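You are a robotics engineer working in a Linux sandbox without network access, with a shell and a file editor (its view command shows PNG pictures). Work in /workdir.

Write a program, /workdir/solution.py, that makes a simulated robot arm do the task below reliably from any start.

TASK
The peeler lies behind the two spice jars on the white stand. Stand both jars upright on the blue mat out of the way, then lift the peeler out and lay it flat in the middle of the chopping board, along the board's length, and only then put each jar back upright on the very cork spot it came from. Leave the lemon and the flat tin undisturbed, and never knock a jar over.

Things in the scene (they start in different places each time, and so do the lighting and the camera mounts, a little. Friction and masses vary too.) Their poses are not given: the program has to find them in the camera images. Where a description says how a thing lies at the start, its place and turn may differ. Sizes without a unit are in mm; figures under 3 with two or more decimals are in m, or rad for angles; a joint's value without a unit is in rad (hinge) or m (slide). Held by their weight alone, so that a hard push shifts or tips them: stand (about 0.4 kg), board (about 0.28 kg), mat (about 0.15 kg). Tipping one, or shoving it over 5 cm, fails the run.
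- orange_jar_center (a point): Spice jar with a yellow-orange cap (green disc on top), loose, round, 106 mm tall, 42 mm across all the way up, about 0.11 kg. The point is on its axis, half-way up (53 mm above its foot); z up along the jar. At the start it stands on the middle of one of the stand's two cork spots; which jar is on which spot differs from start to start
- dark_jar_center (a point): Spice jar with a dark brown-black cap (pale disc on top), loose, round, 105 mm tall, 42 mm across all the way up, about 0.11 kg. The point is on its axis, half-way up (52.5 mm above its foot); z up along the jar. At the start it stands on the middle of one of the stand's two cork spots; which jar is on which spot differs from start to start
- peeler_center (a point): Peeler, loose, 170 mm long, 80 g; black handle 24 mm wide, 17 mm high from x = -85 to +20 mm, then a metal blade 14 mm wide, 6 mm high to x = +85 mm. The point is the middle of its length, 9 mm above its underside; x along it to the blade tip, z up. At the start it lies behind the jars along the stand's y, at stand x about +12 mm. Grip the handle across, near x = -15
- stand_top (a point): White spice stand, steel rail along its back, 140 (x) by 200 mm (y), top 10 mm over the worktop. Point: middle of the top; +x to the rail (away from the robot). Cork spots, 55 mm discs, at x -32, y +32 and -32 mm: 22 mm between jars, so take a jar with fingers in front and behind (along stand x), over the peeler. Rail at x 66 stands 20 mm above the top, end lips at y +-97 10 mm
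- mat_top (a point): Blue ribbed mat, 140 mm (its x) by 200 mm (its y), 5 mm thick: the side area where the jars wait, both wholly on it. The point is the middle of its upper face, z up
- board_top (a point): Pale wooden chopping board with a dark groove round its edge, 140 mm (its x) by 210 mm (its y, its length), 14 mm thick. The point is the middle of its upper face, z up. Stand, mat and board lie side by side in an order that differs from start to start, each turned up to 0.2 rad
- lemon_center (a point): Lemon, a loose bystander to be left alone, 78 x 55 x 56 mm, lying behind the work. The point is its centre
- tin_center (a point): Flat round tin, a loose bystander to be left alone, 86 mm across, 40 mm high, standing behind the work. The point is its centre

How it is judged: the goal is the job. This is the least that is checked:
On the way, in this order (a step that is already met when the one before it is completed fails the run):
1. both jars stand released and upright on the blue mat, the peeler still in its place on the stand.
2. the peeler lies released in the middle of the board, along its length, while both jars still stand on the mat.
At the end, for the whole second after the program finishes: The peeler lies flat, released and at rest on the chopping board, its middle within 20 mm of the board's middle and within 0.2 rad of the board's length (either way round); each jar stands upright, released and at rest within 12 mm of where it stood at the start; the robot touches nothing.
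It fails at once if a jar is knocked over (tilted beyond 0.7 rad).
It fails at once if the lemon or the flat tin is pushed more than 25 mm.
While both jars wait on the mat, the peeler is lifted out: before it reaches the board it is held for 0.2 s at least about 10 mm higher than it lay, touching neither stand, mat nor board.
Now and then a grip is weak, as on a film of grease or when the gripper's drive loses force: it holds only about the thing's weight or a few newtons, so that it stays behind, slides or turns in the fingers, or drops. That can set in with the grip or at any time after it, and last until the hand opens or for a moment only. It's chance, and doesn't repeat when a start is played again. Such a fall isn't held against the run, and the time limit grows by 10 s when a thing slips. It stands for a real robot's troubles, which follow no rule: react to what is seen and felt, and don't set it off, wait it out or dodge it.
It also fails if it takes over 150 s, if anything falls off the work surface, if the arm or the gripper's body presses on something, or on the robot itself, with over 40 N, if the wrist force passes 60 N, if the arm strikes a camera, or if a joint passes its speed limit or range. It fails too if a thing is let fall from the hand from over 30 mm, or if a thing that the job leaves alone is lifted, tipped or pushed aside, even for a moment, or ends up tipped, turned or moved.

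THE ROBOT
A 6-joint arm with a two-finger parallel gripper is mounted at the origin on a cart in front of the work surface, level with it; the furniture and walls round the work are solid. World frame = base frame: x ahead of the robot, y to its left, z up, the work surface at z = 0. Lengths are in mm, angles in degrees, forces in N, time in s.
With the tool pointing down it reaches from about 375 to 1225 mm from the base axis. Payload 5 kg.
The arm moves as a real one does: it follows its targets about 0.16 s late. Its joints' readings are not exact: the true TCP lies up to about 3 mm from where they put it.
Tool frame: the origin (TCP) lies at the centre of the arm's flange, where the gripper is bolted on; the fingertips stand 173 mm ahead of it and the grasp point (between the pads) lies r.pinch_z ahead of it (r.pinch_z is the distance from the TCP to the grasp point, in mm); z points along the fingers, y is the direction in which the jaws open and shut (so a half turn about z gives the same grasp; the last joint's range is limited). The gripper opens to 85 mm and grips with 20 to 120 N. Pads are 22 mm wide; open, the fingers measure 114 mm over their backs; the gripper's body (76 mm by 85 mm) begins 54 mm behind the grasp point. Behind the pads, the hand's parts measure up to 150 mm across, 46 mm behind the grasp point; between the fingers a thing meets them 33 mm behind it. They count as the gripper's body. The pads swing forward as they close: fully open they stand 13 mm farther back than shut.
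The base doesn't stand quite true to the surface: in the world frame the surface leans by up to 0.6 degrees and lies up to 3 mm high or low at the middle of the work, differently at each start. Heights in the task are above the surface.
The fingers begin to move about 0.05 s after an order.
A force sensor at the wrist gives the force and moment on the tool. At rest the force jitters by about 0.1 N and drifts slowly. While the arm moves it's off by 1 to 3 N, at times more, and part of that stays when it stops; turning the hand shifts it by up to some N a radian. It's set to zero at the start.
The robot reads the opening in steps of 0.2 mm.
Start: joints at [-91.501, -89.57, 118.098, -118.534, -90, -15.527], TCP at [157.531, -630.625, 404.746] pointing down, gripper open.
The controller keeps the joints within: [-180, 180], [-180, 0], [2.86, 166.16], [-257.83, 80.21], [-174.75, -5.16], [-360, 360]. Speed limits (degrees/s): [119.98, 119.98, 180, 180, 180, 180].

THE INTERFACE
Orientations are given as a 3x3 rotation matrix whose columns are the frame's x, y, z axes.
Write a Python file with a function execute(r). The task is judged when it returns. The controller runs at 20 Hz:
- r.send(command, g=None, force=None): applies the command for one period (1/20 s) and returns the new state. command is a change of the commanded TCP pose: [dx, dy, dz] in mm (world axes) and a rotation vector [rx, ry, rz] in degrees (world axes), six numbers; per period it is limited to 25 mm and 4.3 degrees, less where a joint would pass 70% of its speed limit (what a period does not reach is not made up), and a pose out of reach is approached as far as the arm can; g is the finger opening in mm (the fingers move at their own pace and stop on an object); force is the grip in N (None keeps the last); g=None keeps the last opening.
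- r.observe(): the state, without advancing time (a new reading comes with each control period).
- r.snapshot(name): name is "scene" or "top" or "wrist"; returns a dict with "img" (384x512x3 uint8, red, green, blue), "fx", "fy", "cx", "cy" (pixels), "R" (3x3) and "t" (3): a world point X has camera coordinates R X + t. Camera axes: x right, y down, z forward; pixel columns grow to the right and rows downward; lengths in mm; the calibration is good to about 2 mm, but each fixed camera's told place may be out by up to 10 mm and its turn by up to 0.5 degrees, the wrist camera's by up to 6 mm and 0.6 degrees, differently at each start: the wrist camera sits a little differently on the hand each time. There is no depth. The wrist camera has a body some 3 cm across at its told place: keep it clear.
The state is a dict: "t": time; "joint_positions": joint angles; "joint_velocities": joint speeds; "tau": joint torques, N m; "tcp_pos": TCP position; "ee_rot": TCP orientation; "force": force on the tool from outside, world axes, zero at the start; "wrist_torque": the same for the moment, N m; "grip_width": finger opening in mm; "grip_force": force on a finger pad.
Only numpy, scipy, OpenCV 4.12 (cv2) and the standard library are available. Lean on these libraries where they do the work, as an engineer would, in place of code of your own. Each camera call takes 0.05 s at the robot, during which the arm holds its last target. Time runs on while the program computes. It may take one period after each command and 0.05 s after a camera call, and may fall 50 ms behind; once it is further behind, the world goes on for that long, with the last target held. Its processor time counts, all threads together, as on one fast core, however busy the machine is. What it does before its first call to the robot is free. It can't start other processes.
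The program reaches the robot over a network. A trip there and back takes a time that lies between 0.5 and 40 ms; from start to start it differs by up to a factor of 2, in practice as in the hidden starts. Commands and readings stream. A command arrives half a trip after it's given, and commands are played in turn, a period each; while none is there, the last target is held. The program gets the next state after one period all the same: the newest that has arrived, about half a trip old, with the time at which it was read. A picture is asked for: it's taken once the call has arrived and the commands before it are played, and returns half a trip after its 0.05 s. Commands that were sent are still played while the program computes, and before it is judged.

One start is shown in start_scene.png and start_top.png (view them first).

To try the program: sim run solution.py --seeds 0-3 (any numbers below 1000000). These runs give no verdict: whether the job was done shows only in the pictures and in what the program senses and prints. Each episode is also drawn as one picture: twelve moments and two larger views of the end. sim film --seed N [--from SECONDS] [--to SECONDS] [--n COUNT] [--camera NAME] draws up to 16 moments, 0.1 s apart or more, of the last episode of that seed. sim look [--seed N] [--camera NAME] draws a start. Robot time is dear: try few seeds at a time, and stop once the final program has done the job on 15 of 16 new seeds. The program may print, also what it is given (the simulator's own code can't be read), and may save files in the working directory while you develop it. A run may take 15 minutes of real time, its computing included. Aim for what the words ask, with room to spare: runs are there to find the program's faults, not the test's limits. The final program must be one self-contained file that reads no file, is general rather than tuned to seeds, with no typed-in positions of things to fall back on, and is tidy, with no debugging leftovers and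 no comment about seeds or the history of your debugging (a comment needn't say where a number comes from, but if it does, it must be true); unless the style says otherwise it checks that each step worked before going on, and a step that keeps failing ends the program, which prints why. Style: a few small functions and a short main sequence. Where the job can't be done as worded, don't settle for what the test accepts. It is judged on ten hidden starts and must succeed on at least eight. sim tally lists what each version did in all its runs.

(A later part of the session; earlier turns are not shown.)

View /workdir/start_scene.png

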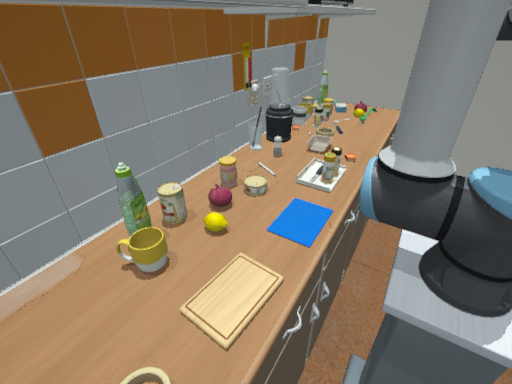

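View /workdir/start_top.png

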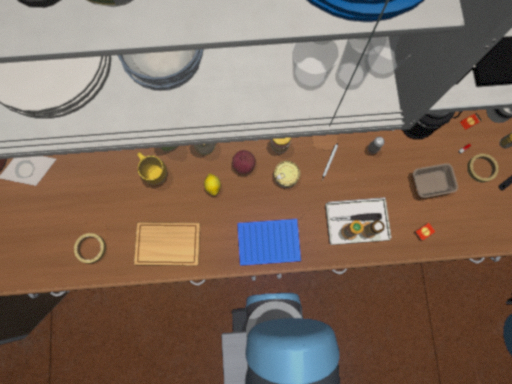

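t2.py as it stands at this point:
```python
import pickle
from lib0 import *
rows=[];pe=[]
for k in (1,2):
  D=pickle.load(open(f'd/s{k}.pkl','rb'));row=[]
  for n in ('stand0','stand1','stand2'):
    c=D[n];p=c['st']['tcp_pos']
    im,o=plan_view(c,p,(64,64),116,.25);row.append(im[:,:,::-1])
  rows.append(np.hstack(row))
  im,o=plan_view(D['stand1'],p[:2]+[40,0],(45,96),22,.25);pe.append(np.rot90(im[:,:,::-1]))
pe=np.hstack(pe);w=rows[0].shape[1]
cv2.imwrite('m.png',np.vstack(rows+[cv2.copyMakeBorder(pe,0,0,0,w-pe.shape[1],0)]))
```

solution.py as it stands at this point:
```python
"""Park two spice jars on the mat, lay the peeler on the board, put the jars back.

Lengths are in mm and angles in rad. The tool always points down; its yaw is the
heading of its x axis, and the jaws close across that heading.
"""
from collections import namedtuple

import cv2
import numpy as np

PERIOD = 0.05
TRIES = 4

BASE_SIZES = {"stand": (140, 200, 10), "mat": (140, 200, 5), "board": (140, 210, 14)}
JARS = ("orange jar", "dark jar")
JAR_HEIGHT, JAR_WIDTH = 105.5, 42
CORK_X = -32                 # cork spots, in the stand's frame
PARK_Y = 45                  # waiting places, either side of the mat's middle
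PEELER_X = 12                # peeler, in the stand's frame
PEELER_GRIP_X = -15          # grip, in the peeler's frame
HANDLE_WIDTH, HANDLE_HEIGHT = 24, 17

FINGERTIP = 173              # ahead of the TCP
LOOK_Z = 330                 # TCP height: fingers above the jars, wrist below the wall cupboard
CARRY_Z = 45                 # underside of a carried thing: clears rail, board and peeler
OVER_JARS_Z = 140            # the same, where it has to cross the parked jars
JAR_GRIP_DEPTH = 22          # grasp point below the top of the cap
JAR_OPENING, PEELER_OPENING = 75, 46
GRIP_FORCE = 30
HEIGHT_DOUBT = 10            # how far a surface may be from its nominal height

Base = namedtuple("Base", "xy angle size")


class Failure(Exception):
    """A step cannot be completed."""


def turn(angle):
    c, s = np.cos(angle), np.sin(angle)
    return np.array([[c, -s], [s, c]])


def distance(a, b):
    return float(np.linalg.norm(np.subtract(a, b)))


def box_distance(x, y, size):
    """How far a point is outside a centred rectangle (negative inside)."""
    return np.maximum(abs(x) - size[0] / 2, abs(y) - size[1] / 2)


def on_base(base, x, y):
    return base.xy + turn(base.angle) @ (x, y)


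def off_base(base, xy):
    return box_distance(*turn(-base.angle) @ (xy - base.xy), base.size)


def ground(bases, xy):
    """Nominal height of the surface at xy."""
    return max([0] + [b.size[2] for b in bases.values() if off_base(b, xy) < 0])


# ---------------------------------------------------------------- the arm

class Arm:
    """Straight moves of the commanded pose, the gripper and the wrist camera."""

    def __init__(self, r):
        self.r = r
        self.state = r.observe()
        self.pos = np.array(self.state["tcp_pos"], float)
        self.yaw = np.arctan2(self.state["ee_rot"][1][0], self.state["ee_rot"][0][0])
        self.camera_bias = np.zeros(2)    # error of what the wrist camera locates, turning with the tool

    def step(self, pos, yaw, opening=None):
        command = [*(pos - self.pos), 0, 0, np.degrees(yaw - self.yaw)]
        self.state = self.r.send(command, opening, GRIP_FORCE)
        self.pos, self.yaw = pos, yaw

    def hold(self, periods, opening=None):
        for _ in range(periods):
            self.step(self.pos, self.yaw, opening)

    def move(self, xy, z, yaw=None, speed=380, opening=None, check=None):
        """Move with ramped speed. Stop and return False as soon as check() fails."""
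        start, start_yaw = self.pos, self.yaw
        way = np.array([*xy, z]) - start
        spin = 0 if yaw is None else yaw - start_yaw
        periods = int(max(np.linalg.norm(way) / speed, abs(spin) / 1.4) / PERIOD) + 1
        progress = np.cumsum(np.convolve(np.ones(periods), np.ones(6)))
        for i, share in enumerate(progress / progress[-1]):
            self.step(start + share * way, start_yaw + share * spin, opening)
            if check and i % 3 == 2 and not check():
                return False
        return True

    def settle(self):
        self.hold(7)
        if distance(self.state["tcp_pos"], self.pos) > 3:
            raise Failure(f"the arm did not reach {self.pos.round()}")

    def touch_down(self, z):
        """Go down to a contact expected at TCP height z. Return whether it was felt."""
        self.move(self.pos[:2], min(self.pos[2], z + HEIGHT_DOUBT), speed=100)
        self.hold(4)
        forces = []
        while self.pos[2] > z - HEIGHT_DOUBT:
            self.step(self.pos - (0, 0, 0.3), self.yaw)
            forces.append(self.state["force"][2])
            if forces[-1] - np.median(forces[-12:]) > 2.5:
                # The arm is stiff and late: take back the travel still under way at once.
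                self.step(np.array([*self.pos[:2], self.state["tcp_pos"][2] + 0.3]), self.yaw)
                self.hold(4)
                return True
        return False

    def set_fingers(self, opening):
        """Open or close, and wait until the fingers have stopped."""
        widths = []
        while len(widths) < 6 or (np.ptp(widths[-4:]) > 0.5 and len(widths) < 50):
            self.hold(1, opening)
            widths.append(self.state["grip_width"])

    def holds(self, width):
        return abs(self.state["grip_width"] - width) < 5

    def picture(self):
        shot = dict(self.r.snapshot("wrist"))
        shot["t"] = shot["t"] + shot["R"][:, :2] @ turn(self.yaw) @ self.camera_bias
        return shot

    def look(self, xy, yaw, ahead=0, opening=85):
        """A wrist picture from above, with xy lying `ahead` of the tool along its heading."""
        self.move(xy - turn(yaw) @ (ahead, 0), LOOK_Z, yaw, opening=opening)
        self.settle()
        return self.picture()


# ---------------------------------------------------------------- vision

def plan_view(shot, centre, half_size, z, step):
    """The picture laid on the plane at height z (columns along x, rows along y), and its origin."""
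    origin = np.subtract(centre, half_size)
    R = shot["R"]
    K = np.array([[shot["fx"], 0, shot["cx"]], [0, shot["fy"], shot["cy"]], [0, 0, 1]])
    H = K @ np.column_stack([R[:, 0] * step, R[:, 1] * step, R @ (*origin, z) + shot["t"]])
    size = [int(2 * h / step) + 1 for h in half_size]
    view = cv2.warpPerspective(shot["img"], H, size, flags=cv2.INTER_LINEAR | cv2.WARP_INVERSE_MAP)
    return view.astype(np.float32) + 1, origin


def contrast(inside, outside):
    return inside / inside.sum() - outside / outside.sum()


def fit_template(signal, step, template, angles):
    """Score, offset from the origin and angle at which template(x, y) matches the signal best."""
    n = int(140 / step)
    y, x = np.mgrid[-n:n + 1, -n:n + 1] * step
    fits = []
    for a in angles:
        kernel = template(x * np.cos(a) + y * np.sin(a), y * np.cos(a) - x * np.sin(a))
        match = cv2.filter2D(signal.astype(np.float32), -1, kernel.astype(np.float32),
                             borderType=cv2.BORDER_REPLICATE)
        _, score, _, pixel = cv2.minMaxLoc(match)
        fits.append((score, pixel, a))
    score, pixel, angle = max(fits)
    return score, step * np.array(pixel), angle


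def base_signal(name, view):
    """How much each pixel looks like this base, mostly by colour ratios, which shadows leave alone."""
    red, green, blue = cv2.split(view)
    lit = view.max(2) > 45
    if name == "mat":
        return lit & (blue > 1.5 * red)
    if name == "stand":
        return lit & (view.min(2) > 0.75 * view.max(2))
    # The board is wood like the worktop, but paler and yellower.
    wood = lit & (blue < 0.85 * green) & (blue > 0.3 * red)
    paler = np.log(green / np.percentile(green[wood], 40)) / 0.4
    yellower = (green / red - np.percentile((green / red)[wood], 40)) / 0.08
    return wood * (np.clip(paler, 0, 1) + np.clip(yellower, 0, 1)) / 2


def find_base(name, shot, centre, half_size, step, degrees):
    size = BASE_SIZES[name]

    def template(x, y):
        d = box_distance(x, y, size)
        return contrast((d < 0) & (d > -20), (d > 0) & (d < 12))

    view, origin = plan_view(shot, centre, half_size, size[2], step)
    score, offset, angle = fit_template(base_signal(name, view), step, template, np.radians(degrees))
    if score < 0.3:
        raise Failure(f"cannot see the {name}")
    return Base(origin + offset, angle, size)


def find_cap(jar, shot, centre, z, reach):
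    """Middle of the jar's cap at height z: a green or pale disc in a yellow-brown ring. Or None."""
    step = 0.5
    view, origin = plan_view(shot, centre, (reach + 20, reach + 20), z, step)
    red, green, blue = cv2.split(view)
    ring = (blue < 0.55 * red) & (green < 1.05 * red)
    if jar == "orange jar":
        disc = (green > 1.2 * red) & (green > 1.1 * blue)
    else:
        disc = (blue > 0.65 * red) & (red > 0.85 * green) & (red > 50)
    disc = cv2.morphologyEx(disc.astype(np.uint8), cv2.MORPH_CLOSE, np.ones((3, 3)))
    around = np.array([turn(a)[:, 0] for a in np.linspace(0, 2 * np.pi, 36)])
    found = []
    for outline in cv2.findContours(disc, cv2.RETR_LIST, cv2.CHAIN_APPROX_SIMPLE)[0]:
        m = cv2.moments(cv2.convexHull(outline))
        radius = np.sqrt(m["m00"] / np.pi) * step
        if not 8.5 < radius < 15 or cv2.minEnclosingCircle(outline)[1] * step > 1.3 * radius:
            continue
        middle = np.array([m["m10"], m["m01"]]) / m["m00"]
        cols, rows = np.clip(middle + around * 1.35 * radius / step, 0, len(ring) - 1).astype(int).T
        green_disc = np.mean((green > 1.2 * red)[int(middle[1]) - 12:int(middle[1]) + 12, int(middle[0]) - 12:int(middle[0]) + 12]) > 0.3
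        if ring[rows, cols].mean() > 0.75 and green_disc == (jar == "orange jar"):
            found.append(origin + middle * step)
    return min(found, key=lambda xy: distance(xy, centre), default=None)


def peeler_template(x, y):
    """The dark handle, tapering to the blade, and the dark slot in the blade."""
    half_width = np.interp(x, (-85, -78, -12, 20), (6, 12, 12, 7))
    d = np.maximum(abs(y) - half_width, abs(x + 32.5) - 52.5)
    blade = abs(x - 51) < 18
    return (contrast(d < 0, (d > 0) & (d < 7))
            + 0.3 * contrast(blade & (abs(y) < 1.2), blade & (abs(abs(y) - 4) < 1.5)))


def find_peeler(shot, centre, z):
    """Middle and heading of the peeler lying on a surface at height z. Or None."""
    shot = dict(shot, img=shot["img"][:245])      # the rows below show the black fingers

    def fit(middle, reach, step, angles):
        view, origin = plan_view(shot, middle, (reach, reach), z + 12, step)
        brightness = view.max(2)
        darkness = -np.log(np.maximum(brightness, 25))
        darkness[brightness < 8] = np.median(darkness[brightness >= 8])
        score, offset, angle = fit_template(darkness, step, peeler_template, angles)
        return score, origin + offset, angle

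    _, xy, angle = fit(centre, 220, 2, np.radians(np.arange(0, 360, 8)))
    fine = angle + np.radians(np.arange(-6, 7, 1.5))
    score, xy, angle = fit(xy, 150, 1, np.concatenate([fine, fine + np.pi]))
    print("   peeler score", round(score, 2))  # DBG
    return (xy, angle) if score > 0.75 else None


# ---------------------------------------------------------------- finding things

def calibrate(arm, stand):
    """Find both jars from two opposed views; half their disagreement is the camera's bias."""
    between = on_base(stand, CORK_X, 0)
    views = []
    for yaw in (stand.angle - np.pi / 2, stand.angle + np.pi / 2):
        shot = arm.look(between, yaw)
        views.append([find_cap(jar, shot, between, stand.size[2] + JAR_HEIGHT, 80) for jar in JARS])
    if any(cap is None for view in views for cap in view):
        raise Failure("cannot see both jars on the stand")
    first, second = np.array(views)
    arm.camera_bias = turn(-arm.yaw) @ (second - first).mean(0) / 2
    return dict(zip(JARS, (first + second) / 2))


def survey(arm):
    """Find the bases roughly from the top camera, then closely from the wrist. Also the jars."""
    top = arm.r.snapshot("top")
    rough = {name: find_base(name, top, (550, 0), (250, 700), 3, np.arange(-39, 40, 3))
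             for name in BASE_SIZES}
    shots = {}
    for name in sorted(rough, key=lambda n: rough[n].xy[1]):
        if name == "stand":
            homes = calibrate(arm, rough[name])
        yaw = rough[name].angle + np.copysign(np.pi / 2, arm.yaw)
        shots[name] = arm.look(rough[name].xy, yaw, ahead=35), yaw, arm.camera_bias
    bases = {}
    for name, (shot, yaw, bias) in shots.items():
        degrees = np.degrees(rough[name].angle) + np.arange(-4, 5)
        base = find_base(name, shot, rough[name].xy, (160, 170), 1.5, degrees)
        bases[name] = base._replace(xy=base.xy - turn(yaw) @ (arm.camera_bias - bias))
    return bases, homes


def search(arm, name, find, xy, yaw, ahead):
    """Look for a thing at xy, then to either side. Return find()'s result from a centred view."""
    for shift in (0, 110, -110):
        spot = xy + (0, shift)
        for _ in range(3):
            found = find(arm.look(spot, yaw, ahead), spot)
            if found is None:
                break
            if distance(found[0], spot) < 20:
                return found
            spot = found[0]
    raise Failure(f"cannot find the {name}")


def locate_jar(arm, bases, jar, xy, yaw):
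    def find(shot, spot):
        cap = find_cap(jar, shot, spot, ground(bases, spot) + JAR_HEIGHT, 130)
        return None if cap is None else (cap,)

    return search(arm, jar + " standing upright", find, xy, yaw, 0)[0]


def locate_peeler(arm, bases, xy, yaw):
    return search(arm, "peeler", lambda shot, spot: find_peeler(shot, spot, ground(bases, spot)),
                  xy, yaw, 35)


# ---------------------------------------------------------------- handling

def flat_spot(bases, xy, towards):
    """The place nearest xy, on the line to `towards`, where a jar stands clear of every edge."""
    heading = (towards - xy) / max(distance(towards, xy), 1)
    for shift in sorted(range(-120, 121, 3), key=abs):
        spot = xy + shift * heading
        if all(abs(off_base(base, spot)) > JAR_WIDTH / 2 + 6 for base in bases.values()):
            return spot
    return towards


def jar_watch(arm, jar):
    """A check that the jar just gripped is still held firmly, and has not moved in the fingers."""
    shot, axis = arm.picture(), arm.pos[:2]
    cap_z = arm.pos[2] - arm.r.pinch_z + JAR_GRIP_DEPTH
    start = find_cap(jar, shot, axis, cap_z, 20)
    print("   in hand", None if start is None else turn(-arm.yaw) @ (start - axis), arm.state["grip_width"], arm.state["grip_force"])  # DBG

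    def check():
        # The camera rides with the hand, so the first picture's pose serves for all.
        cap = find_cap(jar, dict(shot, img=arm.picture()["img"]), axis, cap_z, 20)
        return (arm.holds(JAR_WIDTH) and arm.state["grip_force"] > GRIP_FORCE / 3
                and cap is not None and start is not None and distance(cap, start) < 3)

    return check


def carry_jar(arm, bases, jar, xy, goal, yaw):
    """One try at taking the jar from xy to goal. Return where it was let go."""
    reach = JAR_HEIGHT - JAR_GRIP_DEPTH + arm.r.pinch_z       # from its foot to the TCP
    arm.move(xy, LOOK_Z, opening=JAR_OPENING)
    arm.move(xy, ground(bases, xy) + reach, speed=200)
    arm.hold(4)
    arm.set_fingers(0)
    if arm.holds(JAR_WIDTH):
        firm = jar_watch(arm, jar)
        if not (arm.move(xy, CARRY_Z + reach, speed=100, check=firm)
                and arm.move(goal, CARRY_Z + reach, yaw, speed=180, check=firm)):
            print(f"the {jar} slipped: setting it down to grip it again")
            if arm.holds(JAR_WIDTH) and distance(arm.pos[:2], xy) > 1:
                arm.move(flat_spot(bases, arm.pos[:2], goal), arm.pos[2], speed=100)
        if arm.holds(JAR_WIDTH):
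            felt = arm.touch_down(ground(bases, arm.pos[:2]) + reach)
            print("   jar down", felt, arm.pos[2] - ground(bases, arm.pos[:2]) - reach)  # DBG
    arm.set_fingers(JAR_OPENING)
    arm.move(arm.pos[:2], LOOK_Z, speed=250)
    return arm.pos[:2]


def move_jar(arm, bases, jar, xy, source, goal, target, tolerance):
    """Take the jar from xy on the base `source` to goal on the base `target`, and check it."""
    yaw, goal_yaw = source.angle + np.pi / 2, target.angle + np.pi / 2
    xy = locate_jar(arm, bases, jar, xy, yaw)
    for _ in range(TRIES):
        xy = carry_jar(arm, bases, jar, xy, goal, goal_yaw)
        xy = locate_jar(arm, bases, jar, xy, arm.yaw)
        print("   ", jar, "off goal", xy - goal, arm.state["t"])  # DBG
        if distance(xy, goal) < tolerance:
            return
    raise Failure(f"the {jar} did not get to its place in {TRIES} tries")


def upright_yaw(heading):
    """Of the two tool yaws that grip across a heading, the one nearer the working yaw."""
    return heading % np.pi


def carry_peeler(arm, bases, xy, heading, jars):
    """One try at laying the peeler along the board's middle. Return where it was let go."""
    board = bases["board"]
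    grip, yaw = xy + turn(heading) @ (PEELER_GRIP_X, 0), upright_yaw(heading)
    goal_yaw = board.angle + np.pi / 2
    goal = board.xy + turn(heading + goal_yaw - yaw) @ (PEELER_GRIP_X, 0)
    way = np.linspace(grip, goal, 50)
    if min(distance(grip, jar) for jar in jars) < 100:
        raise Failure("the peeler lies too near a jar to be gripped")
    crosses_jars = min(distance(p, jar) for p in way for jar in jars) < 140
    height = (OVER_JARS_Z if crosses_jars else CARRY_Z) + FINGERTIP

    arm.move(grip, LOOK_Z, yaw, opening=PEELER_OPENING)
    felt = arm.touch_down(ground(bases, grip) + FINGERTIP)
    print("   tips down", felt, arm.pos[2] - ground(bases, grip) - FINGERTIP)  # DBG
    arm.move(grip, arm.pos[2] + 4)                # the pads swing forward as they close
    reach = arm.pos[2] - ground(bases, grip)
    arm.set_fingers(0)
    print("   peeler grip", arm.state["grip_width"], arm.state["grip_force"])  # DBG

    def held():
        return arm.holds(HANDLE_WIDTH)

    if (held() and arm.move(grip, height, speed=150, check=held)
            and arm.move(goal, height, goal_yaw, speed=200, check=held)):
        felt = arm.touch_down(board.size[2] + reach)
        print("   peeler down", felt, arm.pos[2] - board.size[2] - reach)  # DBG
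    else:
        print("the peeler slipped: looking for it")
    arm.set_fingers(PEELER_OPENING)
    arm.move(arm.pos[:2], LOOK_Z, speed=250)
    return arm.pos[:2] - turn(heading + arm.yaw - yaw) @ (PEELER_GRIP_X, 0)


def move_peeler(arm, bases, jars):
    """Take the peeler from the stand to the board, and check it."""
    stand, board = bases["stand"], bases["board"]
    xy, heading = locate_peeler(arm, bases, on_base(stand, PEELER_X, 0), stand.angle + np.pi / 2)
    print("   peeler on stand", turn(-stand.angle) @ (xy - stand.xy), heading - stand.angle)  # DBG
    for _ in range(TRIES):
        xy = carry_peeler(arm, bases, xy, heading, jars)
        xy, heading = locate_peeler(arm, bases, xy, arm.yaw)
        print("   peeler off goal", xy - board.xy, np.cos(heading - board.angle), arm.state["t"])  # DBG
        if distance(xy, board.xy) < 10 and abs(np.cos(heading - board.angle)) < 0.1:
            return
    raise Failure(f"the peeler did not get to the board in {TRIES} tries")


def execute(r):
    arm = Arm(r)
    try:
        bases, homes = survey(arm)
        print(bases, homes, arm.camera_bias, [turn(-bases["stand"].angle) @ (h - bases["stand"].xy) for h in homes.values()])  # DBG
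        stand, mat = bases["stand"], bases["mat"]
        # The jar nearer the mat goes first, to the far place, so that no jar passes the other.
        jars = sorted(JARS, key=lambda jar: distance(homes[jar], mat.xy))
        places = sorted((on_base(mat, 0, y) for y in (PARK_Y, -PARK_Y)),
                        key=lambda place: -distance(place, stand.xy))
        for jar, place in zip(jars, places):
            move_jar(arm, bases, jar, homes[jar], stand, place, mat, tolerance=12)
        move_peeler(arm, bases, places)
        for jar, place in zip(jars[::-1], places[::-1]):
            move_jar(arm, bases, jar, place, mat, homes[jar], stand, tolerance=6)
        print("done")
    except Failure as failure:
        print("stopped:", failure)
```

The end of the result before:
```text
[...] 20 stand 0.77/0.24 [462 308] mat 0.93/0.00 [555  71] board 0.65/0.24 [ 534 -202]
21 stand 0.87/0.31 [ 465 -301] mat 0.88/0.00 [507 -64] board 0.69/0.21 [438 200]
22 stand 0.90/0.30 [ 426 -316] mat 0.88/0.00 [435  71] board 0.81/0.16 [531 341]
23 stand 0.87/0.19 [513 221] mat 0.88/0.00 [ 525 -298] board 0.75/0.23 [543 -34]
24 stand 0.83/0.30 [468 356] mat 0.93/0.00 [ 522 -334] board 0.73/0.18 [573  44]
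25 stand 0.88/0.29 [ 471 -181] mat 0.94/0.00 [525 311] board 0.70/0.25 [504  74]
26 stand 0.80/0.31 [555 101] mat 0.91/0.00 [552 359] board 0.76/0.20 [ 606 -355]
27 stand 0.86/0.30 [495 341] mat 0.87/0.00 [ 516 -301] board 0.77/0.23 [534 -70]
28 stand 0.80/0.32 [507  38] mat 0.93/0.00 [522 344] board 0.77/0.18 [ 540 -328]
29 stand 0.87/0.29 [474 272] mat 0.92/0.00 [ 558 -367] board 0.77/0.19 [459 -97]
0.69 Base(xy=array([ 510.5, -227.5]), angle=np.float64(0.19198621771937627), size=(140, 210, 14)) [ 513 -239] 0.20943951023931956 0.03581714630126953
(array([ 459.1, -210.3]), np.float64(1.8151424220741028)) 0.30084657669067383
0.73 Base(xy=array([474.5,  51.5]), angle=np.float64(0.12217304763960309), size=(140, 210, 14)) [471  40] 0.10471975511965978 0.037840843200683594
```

```bash
cd /workdir; mkdir -p rec; cat > wrap.txt <<'E'

import pickle,os,time
np.set_printoptions(precision=1,suppress=True)
_execute=execute
class Rec:
    def __init__(s,r): s.r=r;s.pinch_z=r.pinch_z;s.log=[];s.shots=[]
    def observe(s): return s.r.observe()
    def send(s,c,g=None,f=None):
        o=s.r.send(c,g,f);s.log.append((o,c,g));return o
    def snapshot(s,n):
        c=s.r.snapshot(n);s.shots.append((n,s.r.observe(),c));return c
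def execute(r):
    w=Rec(r)
    try: _execute(w)
    finally:
        n='rec/%d.pkl'%(time.time()*1000%1e9);print(n)
        pickle.dump((w.log,w.shots),open(n,'wb'))
E
cat solution.py wrap.txt > dev.py; time sim run dev.py --seeds 0-1
```

```text
seed 0: stopped at 89.58 s: the program stopped with an error, or used up its computing time (89.58 s, 1.03 s of it while the program computed)
  peaks (forces smoothed over 0.04 s; joint_speed as a share of its limit): {'wrist_N': 21.21, 'joint_speed': 0.44}
  printed:
    Traceback (most recent call last):
      File "/workdir/dev.py", line 469, in execute
        pickle.dump((w.log,w.shots),open(n,'wb'))
        ~~~~~~~~~~~^^^^^^^^^^^^^^^^^^^^^^^^^^^^^^
    OSError: [Errno 27] File too large
    {'stand': Base(xy=array([ 465.5, -345. ]), angle=np.float64(-0.2094395102393196), size=(140, 200, 10)), 'board': Base(xy=array([450.5, -42. ]), angle=np.float64(0.08726646259971649), size=(140, 210, 14)), 'mat': Base(xy=array([503., 315.]), angle=np.float64(-0.19198621771937627), size=(140, 200, 5))} {'orange jar': array([ 422.3, -375.1]), 'dark jar': array([ 434.2, -308.6])} [-6.7 -1.8] [array([-35.9, -38.5]), array([-38.2,  29.1])]
       in hand [-1.9 -1.2] 39.963 30.803221352398396
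       jar down True 4.537070541563622
        dark jar off goal [ 0.1 -2.2] 24.9417
       in hand [-1.9 -1.2] 40.656 30.635533654130995
       jar down True 3.979279107622631
        orange jar off goal [ 0.1 -1.8] 40.925
       peeler score 1.63
       peeler on stand [ 7.3 -2. ] 1.5795229730548683
       tips down True -0.08199377678155884
       peeler grip 20.79 29.301695799222216
       peeler down True 1.2668663168915089
       peeler score 1.56
       peeler off goal [-1.  0.] 0.008726535498373897 55.725
       in hand [-3.2 -1.7] 40.656 30.3902346175164
       jar down True -3.0145278117199155
        orange jar off goal [0.5 1.8] 72.1333
       in hand [-3.  -1.7] 40.194 30.577491223812103
       jar down True -3.592252326424557
        dark jar off goal [0.4 2.2] 89.4667
    done
    rec/221456613.pkl
seed 1: ran (45.75 s, 0.62 s of it while the program computed)
  peaks (forces smoothed over 0.04 s; joint_speed as a share of its limit): {'wrist_N': 7.85, 'joint_speed': 0.44}
  printed:
    {'board': Base(xy=array([ 551.5, -362.4]), angle=np.float64(-0.03490658503988659), size=(140, 210, 14)), 'stand': Base(xy=array([ 492.5, -105. ]), angle=np.float64(-0.3839724354387525), size=(140, 200, 10)), 'mat': Base(xy=array([546.5, 388.5]), angle=np.float64(0.017453292519943295), size=(140, 200, 5))} {'orange jar': array([471.9, -64.7]), 'dark jar': array([ 445.8, -125.4])} [-5.4  4. ] [array([-34.1,  29.6]), array([-35.6, -36.4])]
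       in hand [-1.4 -0.6] 40.656 30.169297128450125
       jar down True 0.5675431096699981
        orange jar off goal [ 0.6 -0.6] 24.0917
       in hand [-1.5 -0.7] 39.963 30.159062147140503
       jar down True 0.25352480089910046
    stopped: cannot find the dark jar standing upright
    rec/221402001.pkl
seed 0 drawn, picture: /workdir/pics/film_6_0.png
seed 1 drawn, picture: /workdir/pics/film_6_1.png
2 run

real	1m56.790s
user	0m0.032s
sys	0m0.010s
```

View /workdir/pics/film_6_0.png

```bash
cd /workdir; ls -la rec; python3 -c "
import pickle,cv2,numpy as np
L,S=pickle.load(open('rec/221402001.pkl','rb'))
print(len(S))
i=[s[2]['img'][:,:,::-1] for s in [S[7],S[8],S[20],S[-5],S[-4],S[-3],S[-2],S[-1],S[-9]]]
cv2.imwrite('m.png',np.vstack([np.hstack(i[k:k+3]) for k in (0,3,6)]))
"
```

View /workdir/m.png

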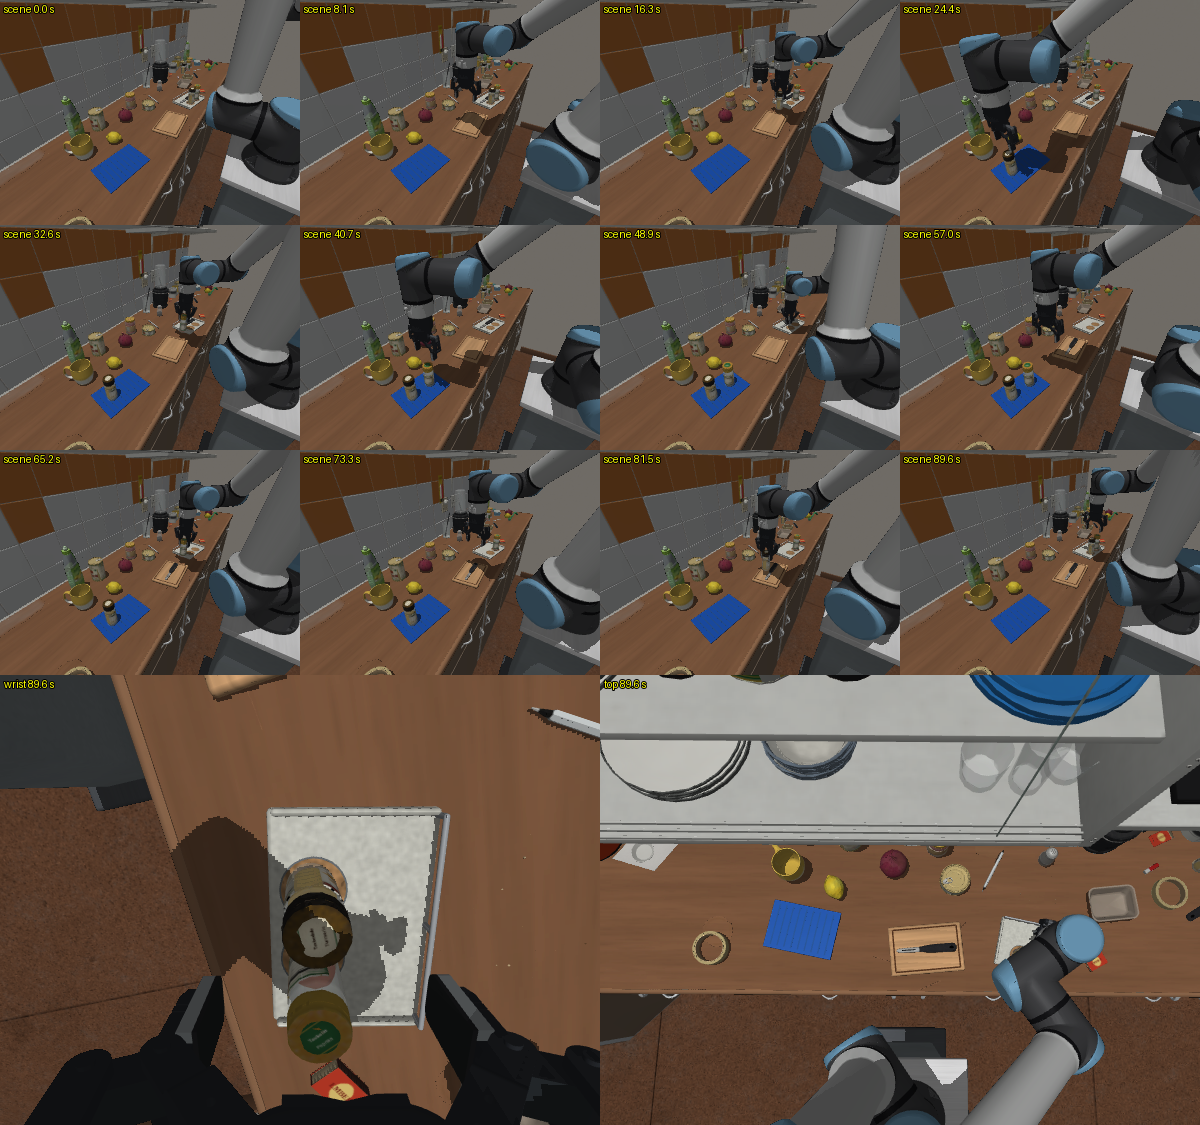

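```text
total 102932
drwxr-xr-x 2 agent agent     4096 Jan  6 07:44 .
drwxr-xr-x 6 agent agent     4096 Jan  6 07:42 ..
-rw-r--r-- 1 agent agent 38284791 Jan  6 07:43 221402001.pkl
-rw-r--r-- 1 agent agent 67108864 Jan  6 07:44 221456613.pkl
64
```

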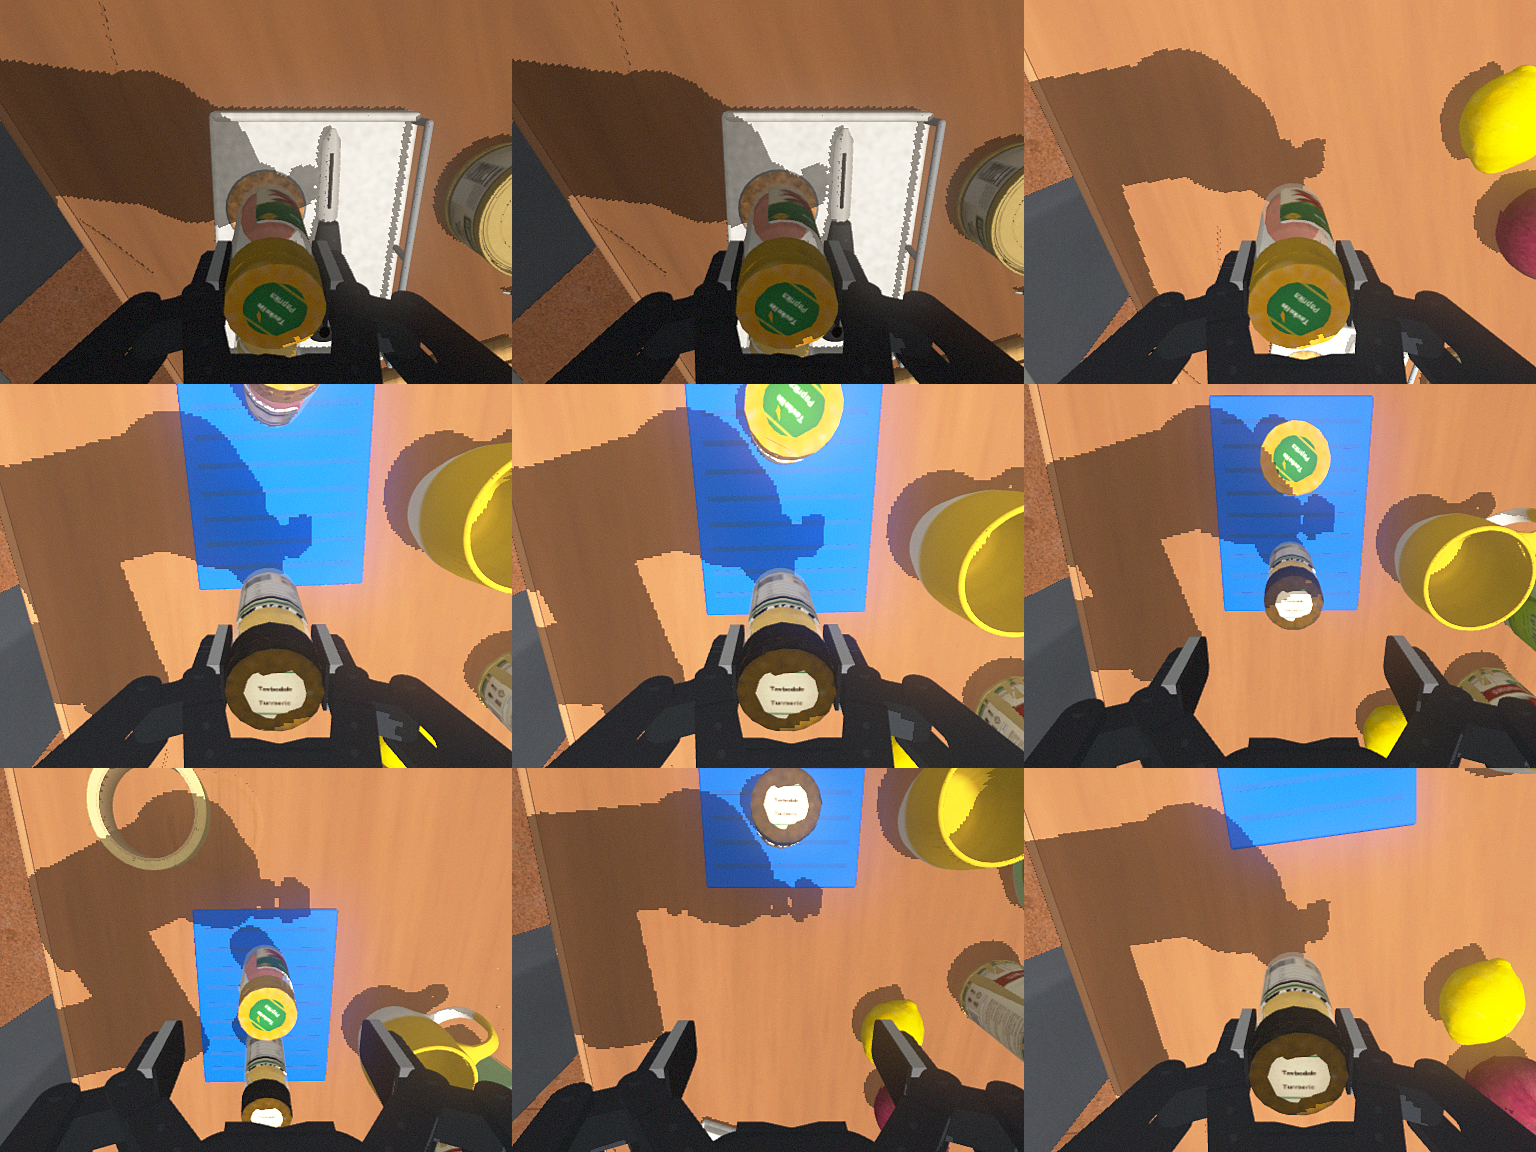

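```bash
cd /workdir; rm rec/221456613.pkl; python3 - <<'E'
s=open('solution.py').read()
a=s.index('def find_cap');b=s.index('def peeler_template')
s=s[:a]+'''def find_cap(jar, shot, centre, z, reach):
    """Middle of the jar's cap at height z, by the green or pale disc on it. Or None."""
    step = 0.5
    view, origin = plan_view(shot, centre, (reach + 20, reach + 20), z, step)
    red, green, _ = cv2.split(np.log(np.maximum(view, 15)))
    signal = np.clip(green - red, 0, 0.8) if jar == "orange jar" else green
    radius = np.hypot(*np.mgrid[-38:39, -38:39]) * step
    disc = radius < 12
    match = cv2.filter2D(signal, -1, contrast(disc, (radius > 12.5) & (radius < 19)))
    # A cap's disc stands out from the rim all the way round, and is alike all over.
    smooth = cv2.blur(signal, (9, 9))
    rim_peak = cv2.dilate(smooth, (abs(radius - 16.5) < 0.25).astype(np.uint8))
    margin = cv2.filter2D(signal, -1, disc / disc.sum()) - rim_peak
    match[margin < 0.25] = 0
    _, score, _, pixel = cv2.minMaxLoc(match)
    find_cap.last = (score, margin[pixel[::-1]])  # DBG
    return origin + step * np.array(pixel) if score > 0.45 else None


'''+s[b:]
s=s.replace(", and is alike all over","").replace('- width) < 5','- width) < 6')
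open('solution.py','w').write(s)
w=open('wrap.txt').read()
w=w.replace("pickle.dump(","""for _,_,c in w.shots: c['img']=cv2.imencode('.jpg',c['img'],[1,95])[1]
        pickle.dump(""")
open('wrap.txt','w').write(w)
E
cat > t5.py <<'E'
import pickle,time
from solution import *
np.set_printoptions(precision=1,suppress=True)
def go(c,p,z,reach):
    t=time.time();print([(None if (q:=find_cap(j,c,p,z,reach)) is None else q-p,np.round(np.array(find_cap.last)*100)) for j in JARS],round(time.time()-t,3))
for k in (1,2):
  D=pickle.load(open(f'd/s{k}.pkl','rb'))
  for n in ('stand0','stand1','stand2','mat','board'):
    c=D[n];go(c,c['st']['tcp_pos'][:2],115.5,130)
L,S=pickle.load(open('rec/221402001.pkl','rb'))
for n,s,c in S[1:]:
    p=s['tcp_pos']
    if p[2]>320: go(c,p[:2],113,130)
    else: print('   ',end='');go(c,p[:2],p[2]-132.7,20)
E
python3 t5.py
```

```text
[(array([ 10.5, -19. ]), array([60., 61.])), (array([-10.5,  40.5]), array([93., 79.]))] 0.077
[(array([  9. , -22.5]), array([62., 62.])), (array([-11.5,  37.5]), array([96., 90.]))] 0.071
[(array([ 12.5, -24. ]), array([61., 62.])), (array([-8.5, 36.5]), array([87., 70.]))] 0.071
[(None, array([33., 31.])), (None, array([  0., -10.]))] 0.069
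[(None, array([ 0., -3.])), (None, array([ 0., -9.]))] 0.071
[(array([ 3.5, 44.5]), array([63., 64.])), (array([ 18., -19.]), array([102.,  95.]))] 0.073
[(array([-5.5, 40. ]), array([63., 64.])), (array([  9.5, -23. ]), array([105.,  97.]))] 0.072
[(array([-1.5, 31. ]), array([63., 64.])), (array([ 13.5, -31.5]), array([101.,  93.]))] 0.07
[(None, array([ 0., -2.])), (None, array([0., 7.]))] 0.069
[(None, array([ 0., -1.])), (None, array([ 0., -2.]))] 0.069
[(None, array([0., 0.])), (array([-140.5,  150. ]), array([50., 52.]))] 0.069
[(array([28., 26.]), array([58., 60.])), (array([  1.5, -35.5]), array([94., 85.]))] 0.071
[(None, array([33., 33.])), (array([-10.5, -45. ]), array([108., 100.]))] 0.068
[(None, array([39., 40.])), (array([-28.5,  -0. ]), array([88., 51.]))] 0.069
[(None, array([ 0., -6.])), (array([-135., -150.]), array([62., 51.]))] 0.066
[(array([-7., -6.]), array([47., 48.])), (array([-33., -67.]), array([113., 106.]))] 0.065
   [(array([-5.5, -4.5]), array([62., 64.])), (None, array([  0., -16.]))] 0.008
   [(array([-5.5, -4. ]), array([63., 65.])), (None, array([  0., -17.]))] 0.008
   [(array([-5. , -2.5]), array([64., 65.])), (None, array([  0., -25.]))] 0.008
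   [(array([-5. , -1.5]), array([65., 65.])), (None, array([  0., -30.]))] 0.008
   [(array([-5.5, -3. ]), array([64., 65.])), (None, array([  0., -24.]))] 0.008
   [(array([-6. , -6.5]), array([63., 65.])), (None, array([ 0., -9.]))] 0.008
   [(array([ -6.5, -10. ]), array([63., 65.])), (None, array([  0., -34.]))] 0.008
   [(array([ -7. , -11.5]), array([62., 64.])), (None, array([  0., -94.]))] 0.008
   [(array([ -7., -13.]), array([62., 64.])), (None, array([   0., -178.]))] 0.008
   [(array([ -7., -13.]), array([62., 64.])), (None, array([   0., -158.]))] 0.007
   [(array([ -6.5, -12. ]), array([62., 64.])), (array([39., -4.]), array([68., 25.]))] 0.007
   [(array([ -6.5, -12. ]), array([62., 64.])), (None, array([   0., -111.]))] 0.007
   [(array([ -6., -12.]), array([62., 64.])), (None, array([   0., -121.]))] 0.007
   [(array([ -6.5, -13.5]), array([62., 64.])), (None, array([   0., -146.]))] 0.007
   [(array([ -6.5, -13.5]), array([62., 64.])), (None, array([   0., -140.]))] 0.007
   [(array([ -6. , -12.5]), array([62., 64.])), (None, array([   0., -113.]))] 0.007
   [(array([ -6. , -12.5]), array([62., 64.])), (None, array([   0., -106.]))] 0.007
   [(array([ -5.5, -12.5]), array([62., 64.])), (None, array([   0., -108.]))] 0.007
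   [(array([ -6., -14.]), array([62., 64.])), (None, array([   0., -127.]))] 0.007
   [(array([ -5.5, -14. ]), array([62., 64.])), (None, array([   0., -118.]))] 0.007
   [(array([ -5.5, -13. ]), array([62., 64.])), (None, array([  0., -85.]))] 0.007
   [(array([ -5., -13.]), array([62., 64.])), (None, array([  0., -77.]))] 0.007
   [(array([ -5., -13.]), array([62., 64.])), (None, array([  0., -65.]))] 0.007
   [(array([ -5., -14.]), array([62., 64.])), (None, array([  0., -70.]))] 0.007
   [(array([ -4.5, -12. ]), array([62., 64.])), (None, array([  0., -23.]))] 0.007
[(array([-3.5, -5. ]), array([58., 58.])), (array([-134., -150.]), array([51., 45.]))] 0.066
[(None, array([0., 0.])), (array([-6.5, -4.5]), array([92., 61.]))] 0.071
[(None, array([0., 0.])), (array([  -5. , -113.5]), array([121.,  73.]))] 0.069
[(None, array([ 0., -0.])), (array([ -6. , 109.5]), array([92., 84.]))] 0.068
[(None, array([ 0., -0.])), (array([-4.5, -9. ]), array([100.,  72.]))] 0.067
   [(None, array([ 0., -4.])), (array([-6., -5.]), array([113.,  82.]))] 0.008
   [(None, array([ 0., -6.])), (array([-5.5, -4. ]), array([114.,  86.]))] 0.008
   [(None, array([ 0., -5.])), (array([-5. , -2.5]), array([112.,  83.]))] 0.008
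   [(None, array([ 0., -9.])), (array([-4.5, -1.5]), array([110.,  81.]))] 0.008
   [(None, array([ 0., -7.])), (array([-5., -3.]), array([112.,  83.]))] 0.008
   [(None, array([ 0., -4.])), (array([-6. , -6.5]), array([113.,  81.]))] 0.008
   [(None, array([ 0., -2.])), (array([ -7., -10.]), array([113.,  90.]))] 0.008
   [(None, array([ 0., -3.])), (array([ -7. , -11.5]), array([113.,  87.]))] 0.008
   [(None, array([ 0., -1.])), (array([ -7.5, -13. ]), array([112.,  79.]))] 0.008
   [(None, array([ 0., -2.])), (array([ -7., -13.]), array([110.,  81.]))] 0.008
   [(None, array([ 0., -2.])), (array([ -7., -12.]), array([107.,  82.]))] 0.008
   [(None, array([ 0., -3.])), (array([ -7., -12.]), array([105.,  77.]))] 0.008
   [(None, array([ 0., -1.])), (array([ -6.5, -12. ]), array([104.,  69.]))] 0.008
   [(None, array([ 0., -2.])), (array([ -6.5, -13.5]), array([104.,  67.]))] 0.008
   [(None, array([ 0., -2.])), (array([ -6.5, -13.5]), array([104.,  73.]))] 0.008
   [(None, array([ 0., -2.])), (array([ -6.5, -12.5]), array([103.,  70.]))] 0.008
   [(None, array([ 0., -1.])), (array([ -6. , -12.5]), array([104.,  67.]))] 0.008
   [(None, array([ 0., -3.])), (array([ -6. , -12.5]), array([103.,  71.]))] 0.008
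   [(None, array([ 0., -1.])), (array([ -6., -14.]), array([103.,  69.]))] 0.007
   [(None, array([ 0., -1.])), (array([ -6., -14.]), array([103.,  70.]))] 0.007
   [(None, array([ 0., -1.])), (array([ -5.5, -13. ]), array([103.,  66.]))] 0.008
   [(None, array([ 0., -1.])), (array([ -5.5, -13. ]), array([102.,  69.]))] 0.008
   [(array([11.5, 40. ]), array([46., 28.])), (array([ -5.5, -13. ]), array([102.,  71.]))] 0.008
   [(array([12., 36.]), array([53., 59.])), (array([ -5., -12.]), array([101.,  65.]))] 0.008
[(array([-5., 86.]), array([50., 51.])), (array([-3.5, -5. ]), array([86., 64.]))] 0.073
[(array([ -5., -25.]), array([61., 61.])), (array([  -3., -110.]), array([110.,  46.]))] 0.069
[(None, array([ 0., -3.])), (array([ -4.5, 109.5]), array([75., 27.]))] 0.072
```

```bash
cd /workdir; python3 - <<'E'
s=open('solution.py').read()
a=s.index('def find_cap');b=s.index('def peeler_template')
s=s[:a]+'''def find_cap(jar, shot, centre, z, reach):
    """Middle of the jar's cap at height z, by the green or pale disc on it. Or None."""
    step = 0.5
    view, origin = plan_view(shot, centre, (reach + 20, reach + 20), z, step)
    red, green, blue = cv2.split(np.log(np.maximum(view, 15)))
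    radius = np.hypot(*np.mgrid[-38:39, -38:39]) * step
    disc, rim = radius < 12, (radius > 12.5) & (radius < 19)

    def disc_mean(image):
        return cv2.filter2D(image, -1, disc / disc.sum())

    if jar == "orange jar":
        signal, valid = np.clip(np.minimum(green - red, green - blue + 0.1) / 0.3, 0, 1), True
    else:
        signal, valid = green, disc_mean(abs(red - blue) + abs(red - green)) < 0.45
    # The disc has to stand out from the rim all the way round.
    rim_peak = cv2.dilate(cv2.blur(signal, (9, 9)), (abs(radius - 16.5) < 0.25).astype(np.uint8))
    valid &= disc_mean(signal) - rim_peak > 0.2
    away = np.hypot(*(np.indices(signal.shape) * step - reach - 20))
    match = cv2.filter2D(signal, -1, contrast(disc, rim))
    valid &= (match > 0.5) & (away < reach)
    if not valid.any():
        find_cap.last = (0, 0)  # DBG
        return None
    pixel = cv2.minMaxLoc((match - away / 400) * valid)[3]
    find_cap.last = (match[pixel[::-1]], (disc_mean(signal) - rim_peak)[pixel[::-1]], disc_mean(abs(red - blue) + abs(red - green))[pixel[::-1]])  # DBG
    return origin + step * np.array(pixel)


'''+s[b:]
open('solution.py','w').write(s)
E
python3 t5.py | sed 's/array//g' | awk 'NR<19||NR>40&&NR<48||NR>66'; cat solution.py wrap.txt > dev.py; time sim run dev.py --seeds 1-4
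```

```text
[(([ 10.5, -19. ]), ([89., 91., 80.], dtype=float32)), (([-10.5,  40.5]), ([93., 79., 28.], dtype=float32))] 0.162
[(([  9. , -22.5]), ([90., 91., 86.], dtype=float32)), (([-11.5,  37.5]), ([96., 90., 24.], dtype=float32))] 0.15
[(([ 12.5, -24. ]), ([90., 92., 84.], dtype=float32)), (([-8.5, 36.5]), ([87., 70., 26.], dtype=float32))] 0.148
[(None, ([0, 0])), (None, ([0, 0]))] 0.098
[(None, ([0, 0])), (None, ([0, 0]))] 0.095
[(([ 3.5, 44. ]), ([ 89.,  91., 133.], dtype=float32)), (([ 18., -19.]), ([102.,  95.,  21.], dtype=float32))] 0.162
[(([-5.5, 40. ]), ([ 88.,  90., 135.], dtype=float32)), (([  9.5, -23. ]), ([105.,  97.,  21.], dtype=float32))] 0.148
[(([-1.5, 31. ]), ([ 87.,  89., 134.], dtype=float32)), (([ 13.5, -31.5]), ([101.,  93.,  20.], dtype=float32))] 0.152
[(None, ([0, 0])), (None, ([0, 0]))] 0.104
[(None, ([0, 0])), (None, ([0, 0]))] 0.092
[(None, ([0, 0])), (None, ([0, 0]))] 0.096
[(([28., 26.]), ([87., 90., 89.], dtype=float32)), (([  1.5, -35.5]), ([94., 85., 30.], dtype=float32))] 0.148
[(([16. , 16.5]), ([81., 83., 53.], dtype=float32)), (([-10.5, -45. ]), ([108., 100.,  32.], dtype=float32))] 0.145
[(([-2. , 61.5]), ([82., 85., 59.], dtype=float32)), (([-28.5,  -0. ]), ([88., 51., 41.], dtype=float32))] 0.15
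[(None, ([0, 0])), (None, ([0, 0]))] 0.099
[(([-7. , -5.5]), ([85., 87., 71.], dtype=float32)), (([-33., -67.]), ([113., 106.,  31.], dtype=float32))] 0.158
   [(([-5.5, -4.5]), ([ 85.,  88., 117.], dtype=float32)), (None, ([0, 0]))] 0.015
   [(([-5.5, -4. ]), ([ 86.,  89., 117.], dtype=float32)), (None, ([0, 0]))] 0.014
   [(([ -4.5, -12. ]), ([ 85.,  88., 101.], dtype=float32)), (None, ([0, 0]))] 0.014
[(([-3.5, -5. ]), ([ 80.,  81., 104.], dtype=float32)), (None, ([0, 0]))] 0.114
[(None, ([0, 0])), (([-6.5, -4. ]), ([92., 62., 36.], dtype=float32))] 0.12
[(None, ([0, 0])), (([  -5. , -114.5]), ([120.,  87.,  44.], dtype=float32))] 0.128
[(None, ([0, 0])), (([ -6. , 109.5]), ([92., 84., 29.], dtype=float32))] 0.128
[(None, ([0, 0])), (([-4.5, -9. ]), ([100.,  72.,  36.], dtype=float32))] 0.13
   [(None, ([0, 0])), (([-5.5, -4.5]), ([112.,  86.,  41.], dtype=float32))] 0.015
   [(None, ([0, 0])), (([ -5.5, -12.5]), ([103.,  72.,  38.], dtype=float32))] 0.014
   [(None, ([0, 0])), (([ -5.5, -13. ]), ([102.,  69.,  37.], dtype=float32))] 0.014
   [(None, ([0, 0])), (([ -5.5, -13. ]), ([102.,  71.,  37.], dtype=float32))] 0.014
   [(None, ([0, 0])), (([ -5., -12.]), ([101.,  65.,  36.], dtype=float32))] 0.014
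[(([-5., 86.]), ([84., 85., 71.], dtype=float32)), (([-3.5, -5. ]), ([86., 64., 15.], dtype=float32))] 0.143
[(([ -5., -25.]), ([ 86.,  86., 101.], dtype=float32)), (([  -2.5, -112. ]), ([104.,  59.,  42.], dtype=float32))] 0.148
[(None, ([0, 0])), (([ -4.5, 109.5]), ([75., 27., 20.], dtype=float32))] 0.121
seed 1: ran (85.24 s, 2.02 s of it while the program computed)
  peaks (forces smoothed over 0.04 s; joint_speed as a share of its limit): {'wrist_N': 20.59, 'joint_speed': 0.44}
  printed:
    {'board': Base(xy=array([ 551.5, -362.6]), angle=np.float64(-0.03490658503988659), size=(140, 210, 14)), 'stand': Base(xy=array([ 492.5, -105. ]), angle=np.float64(-0.3839724354387525), size=(140, 200, 10)), 'mat': Base(xy=array([546.5, 390. ]), angle=np.float64(0.017453292519943295), size=(140, 200, 5))} {'orange jar': array([471.9, -64.8]), 'dark jar': array([ 445.9, -125.3])} [-5.6  4. ] [array([-34.2,  29.6]), array([-35.6, -36.3])]
       in hand [-1.4 -0.6] 40.656 30.207569072954357
       jar down True 0.573808850125971
        orange jar off goal [ 0.5 -0.5] 24.3333
       in hand [-0.9 -0.4] 39.963 30.178949385881424
       jar down True 0.2487950026365695
        dark jar off goal [0.5 0. ] 39.0083
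       peeler score 1.19
       peeler on stand [7.3 3.5] 1.5882496193148397
       tips down True -0.20487215955418492
       peeler grip 20.79 29.287995616260787
       peeler down True 0.6098447382023835
       peeler score 1.03
       peeler off goal [-1. -1.] -0.026176948307873017 53.425
       in hand [-1.  -0.5] 39.963 30.444514006376266
       jar down True 0.8728855315065687
        dark jar off goal [0. 0.] 68.6917
       in hand [-0.5 -0.5] 40.656 30.44219647999853
       jar down True 0.3789141479784064
        orange jar off goal [0.5 0.5] 83.6167
    done
    rec/221628363.pkl
seed 2: ran (86.21 s, 2.09 s of it while the program computed)
  peaks (forces smoothed over 0.04 s; joint_speed as a share of its limit): {'wrist_N': 23.3, 'joint_speed': 0.44}
  printed:
    {'mat': Base(xy=array([ 450.8, -342.7]), angle=np.float64(-0.13962634015954636), size=(140, 200, 5)), 'board': Base(xy=array([429.8, -95.2]), angle=np.float64(-0.17453292519943295), size=(140, 210, 14)), 'stand': Base(xy=array([447.5, 222. ]), angle=np.float64(-0.06981317007977318), size=(140, 200, 10))} {'orange jar': array([411. , 188.7]), 'dark jar': array([414.5, 253.4])} [-6.6 -1.3] [array([-34. , -35.8]), array([-35.1,  29. ])]
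       in hand [-1.  -0.1] 40.656 30.348839317448437
       jar down True -2.875510838835254
        orange jar off goal [-0.5  1.5] 24.025
       in hand [-0.5  0.5] 39.963 30.434365505352616
       jar down True -2.997600394392805
        dark jar off goal [-0.5  1.5] 40.2
       peeler score 1.9
       peeler on stand [10.9  1.9] 1.631882850614698
       tips down True -0.4890761916950339
       peeler grip 20.79 29.31789306225255
       peeler down True -2.3451086281591813
       peeler score 1.72
       peeler off goal [ 0. -0.] 6.123233995736766e-17 55.4167
       in hand [1.8 1.3] 39.963 30.695543121546507
       jar down True 3.935912076101232
        dark jar off goal [ 0. -2.] 69.3833
       in hand [0.4 0.6] 40.656 30.72044444270432
       jar down True 3.753917532032631
        orange jar off goal [-0.5 -1.5] 84.5833
    done
    rec/221654493.pkl
seed 3: ran (73.71 s, 2.1 s of it while the program computed)
  peaks (forces smoothed over 0.04 s; joint_speed as a share of its limit): {'wrist_N': 20.95, 'joint_speed': 0.44}
  printed:
    {'board': Base(xy=array([ 480.3, -323.6]), angle=np.float64(-0.13962634015954636), size=(140, 210, 14)), 'stand': Base(xy=array([470. ,  13.5]), angle=np.float64(0.017453292519943295), size=(140, 200, 10)), 'mat': Base(xy=array([464. , 247.5]), angle=np.float64(0.0), size=(140, 200, 5))} {'orange jar': array([433.,  49.]), 'dark jar': array([434.5, -15.2])} [-1.1 -0. ] [array([-36.4,  36.1]), array([-36. , -28.1])]
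       in hand [-0.  -0.5] 40.656 30.15162180410698
       jar down True 1.9256374748517828
        orange jar off goal [-1.  -0.5] 20.5833
       in hand [-0.  -0.5] 39.963 30.304426699876785
       jar down True 1.7844761906264353
        dark jar off goal [ 0.  -0.5] 32.0583
       peeler score 1.66
       peeler on stand [8.  1.1] 7.871434926494427
       tips down True -4.329627436138566
       peeler grip 20.79 29.31122239882825
       peeler down True -0.4503999162660648
       peeler score 1.56
       peeler off goal [0. 0.] 0.008726535498374119 47.1167
       in hand [-0.5 -0.5] 39.963 30.62479041516781
       jar down True -0.7244553139292407
        dark jar off goal [-0.5  0.5] 59.875
       in hand [-1.  -0.5] 40.656 30.296449691522866
       jar down True -1.027834633629908
        orange jar off goal [-1.   0.5] 72.1083
    done
    rec/221606412.pkl
seed 4: ran (88.93 s, 2.08 s of it while the program computed)
  peaks (forces smoothed over 0.04 s; joint_speed as a share of its limit): {'wrist_N': 17.41, 'joint_speed': 0.44}
  printed:
    {'mat': Base(xy=array([ 470. , -245.3]), angle=np.float64(0.0), size=(140, 200, 5)), 'board': Base(xy=array([469.9,  90.8]), angle=np.float64(-0.12217304763960307), size=(140, 210, 14)), 'stand': Base(xy=array([552.5, 390. ]), angle=np.float64(-0.15707963267948966), size=(140, 200, 10))} {'orange jar': array([514.6, 361.3]), 'dark jar': array([524.4, 429.3])} [-0.8  0. ] [array([-32.9, -34.3]), array([-33.9,  34.4])]
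       in hand [ 0.1 -0.5] 40.656 30.429627508856356
       jar down True 1.5757766105707844
        orange jar off goal [0. 0.] 24.275
       in hand [ 0.1 -0.5] 40.194 30.504437908530235
       jar down True 1.1834064153845532
        dark jar off goal [ 0.  -0.5] 40.6167
       peeler score 1.47
       peeler on stand [ 8.8 -5.6] 1.579522973054868
       tips down True 2.2757433121129793
       peeler grip 20.79 29.63654597871937
       peeler down True 0.3803980281071233
       peeler score 1.28
       peeler off goal [-1.  0.] 0.008726535498373699 54.8583
       in hand [-1.  -0.5] 40.194 30.43239975348115
       jar down True -0.24481364258281246
        dark jar off goal [ 0. -0.] 70.475
       in hand [-1.  -0.5] 40.656 30.353233921341598
       jar down True -0.5846447061207414
        orange jar off goal [ 0.5 -0. ] 87.3167
    done
    rec/221650838.pkl
seed 1 drawn, picture: /workdir/pics/film_10_1.png
seed 2 drawn, picture: /workdir/pics/film_10_2.png
seed 3 drawn, picture: /workdir/pics/film_10_3.png
seed 4 drawn, picture: /workdir/pics/film_10_4.png
4 run

real	2m25.300s
user	0m0.029s
sys	0m0.000s
```

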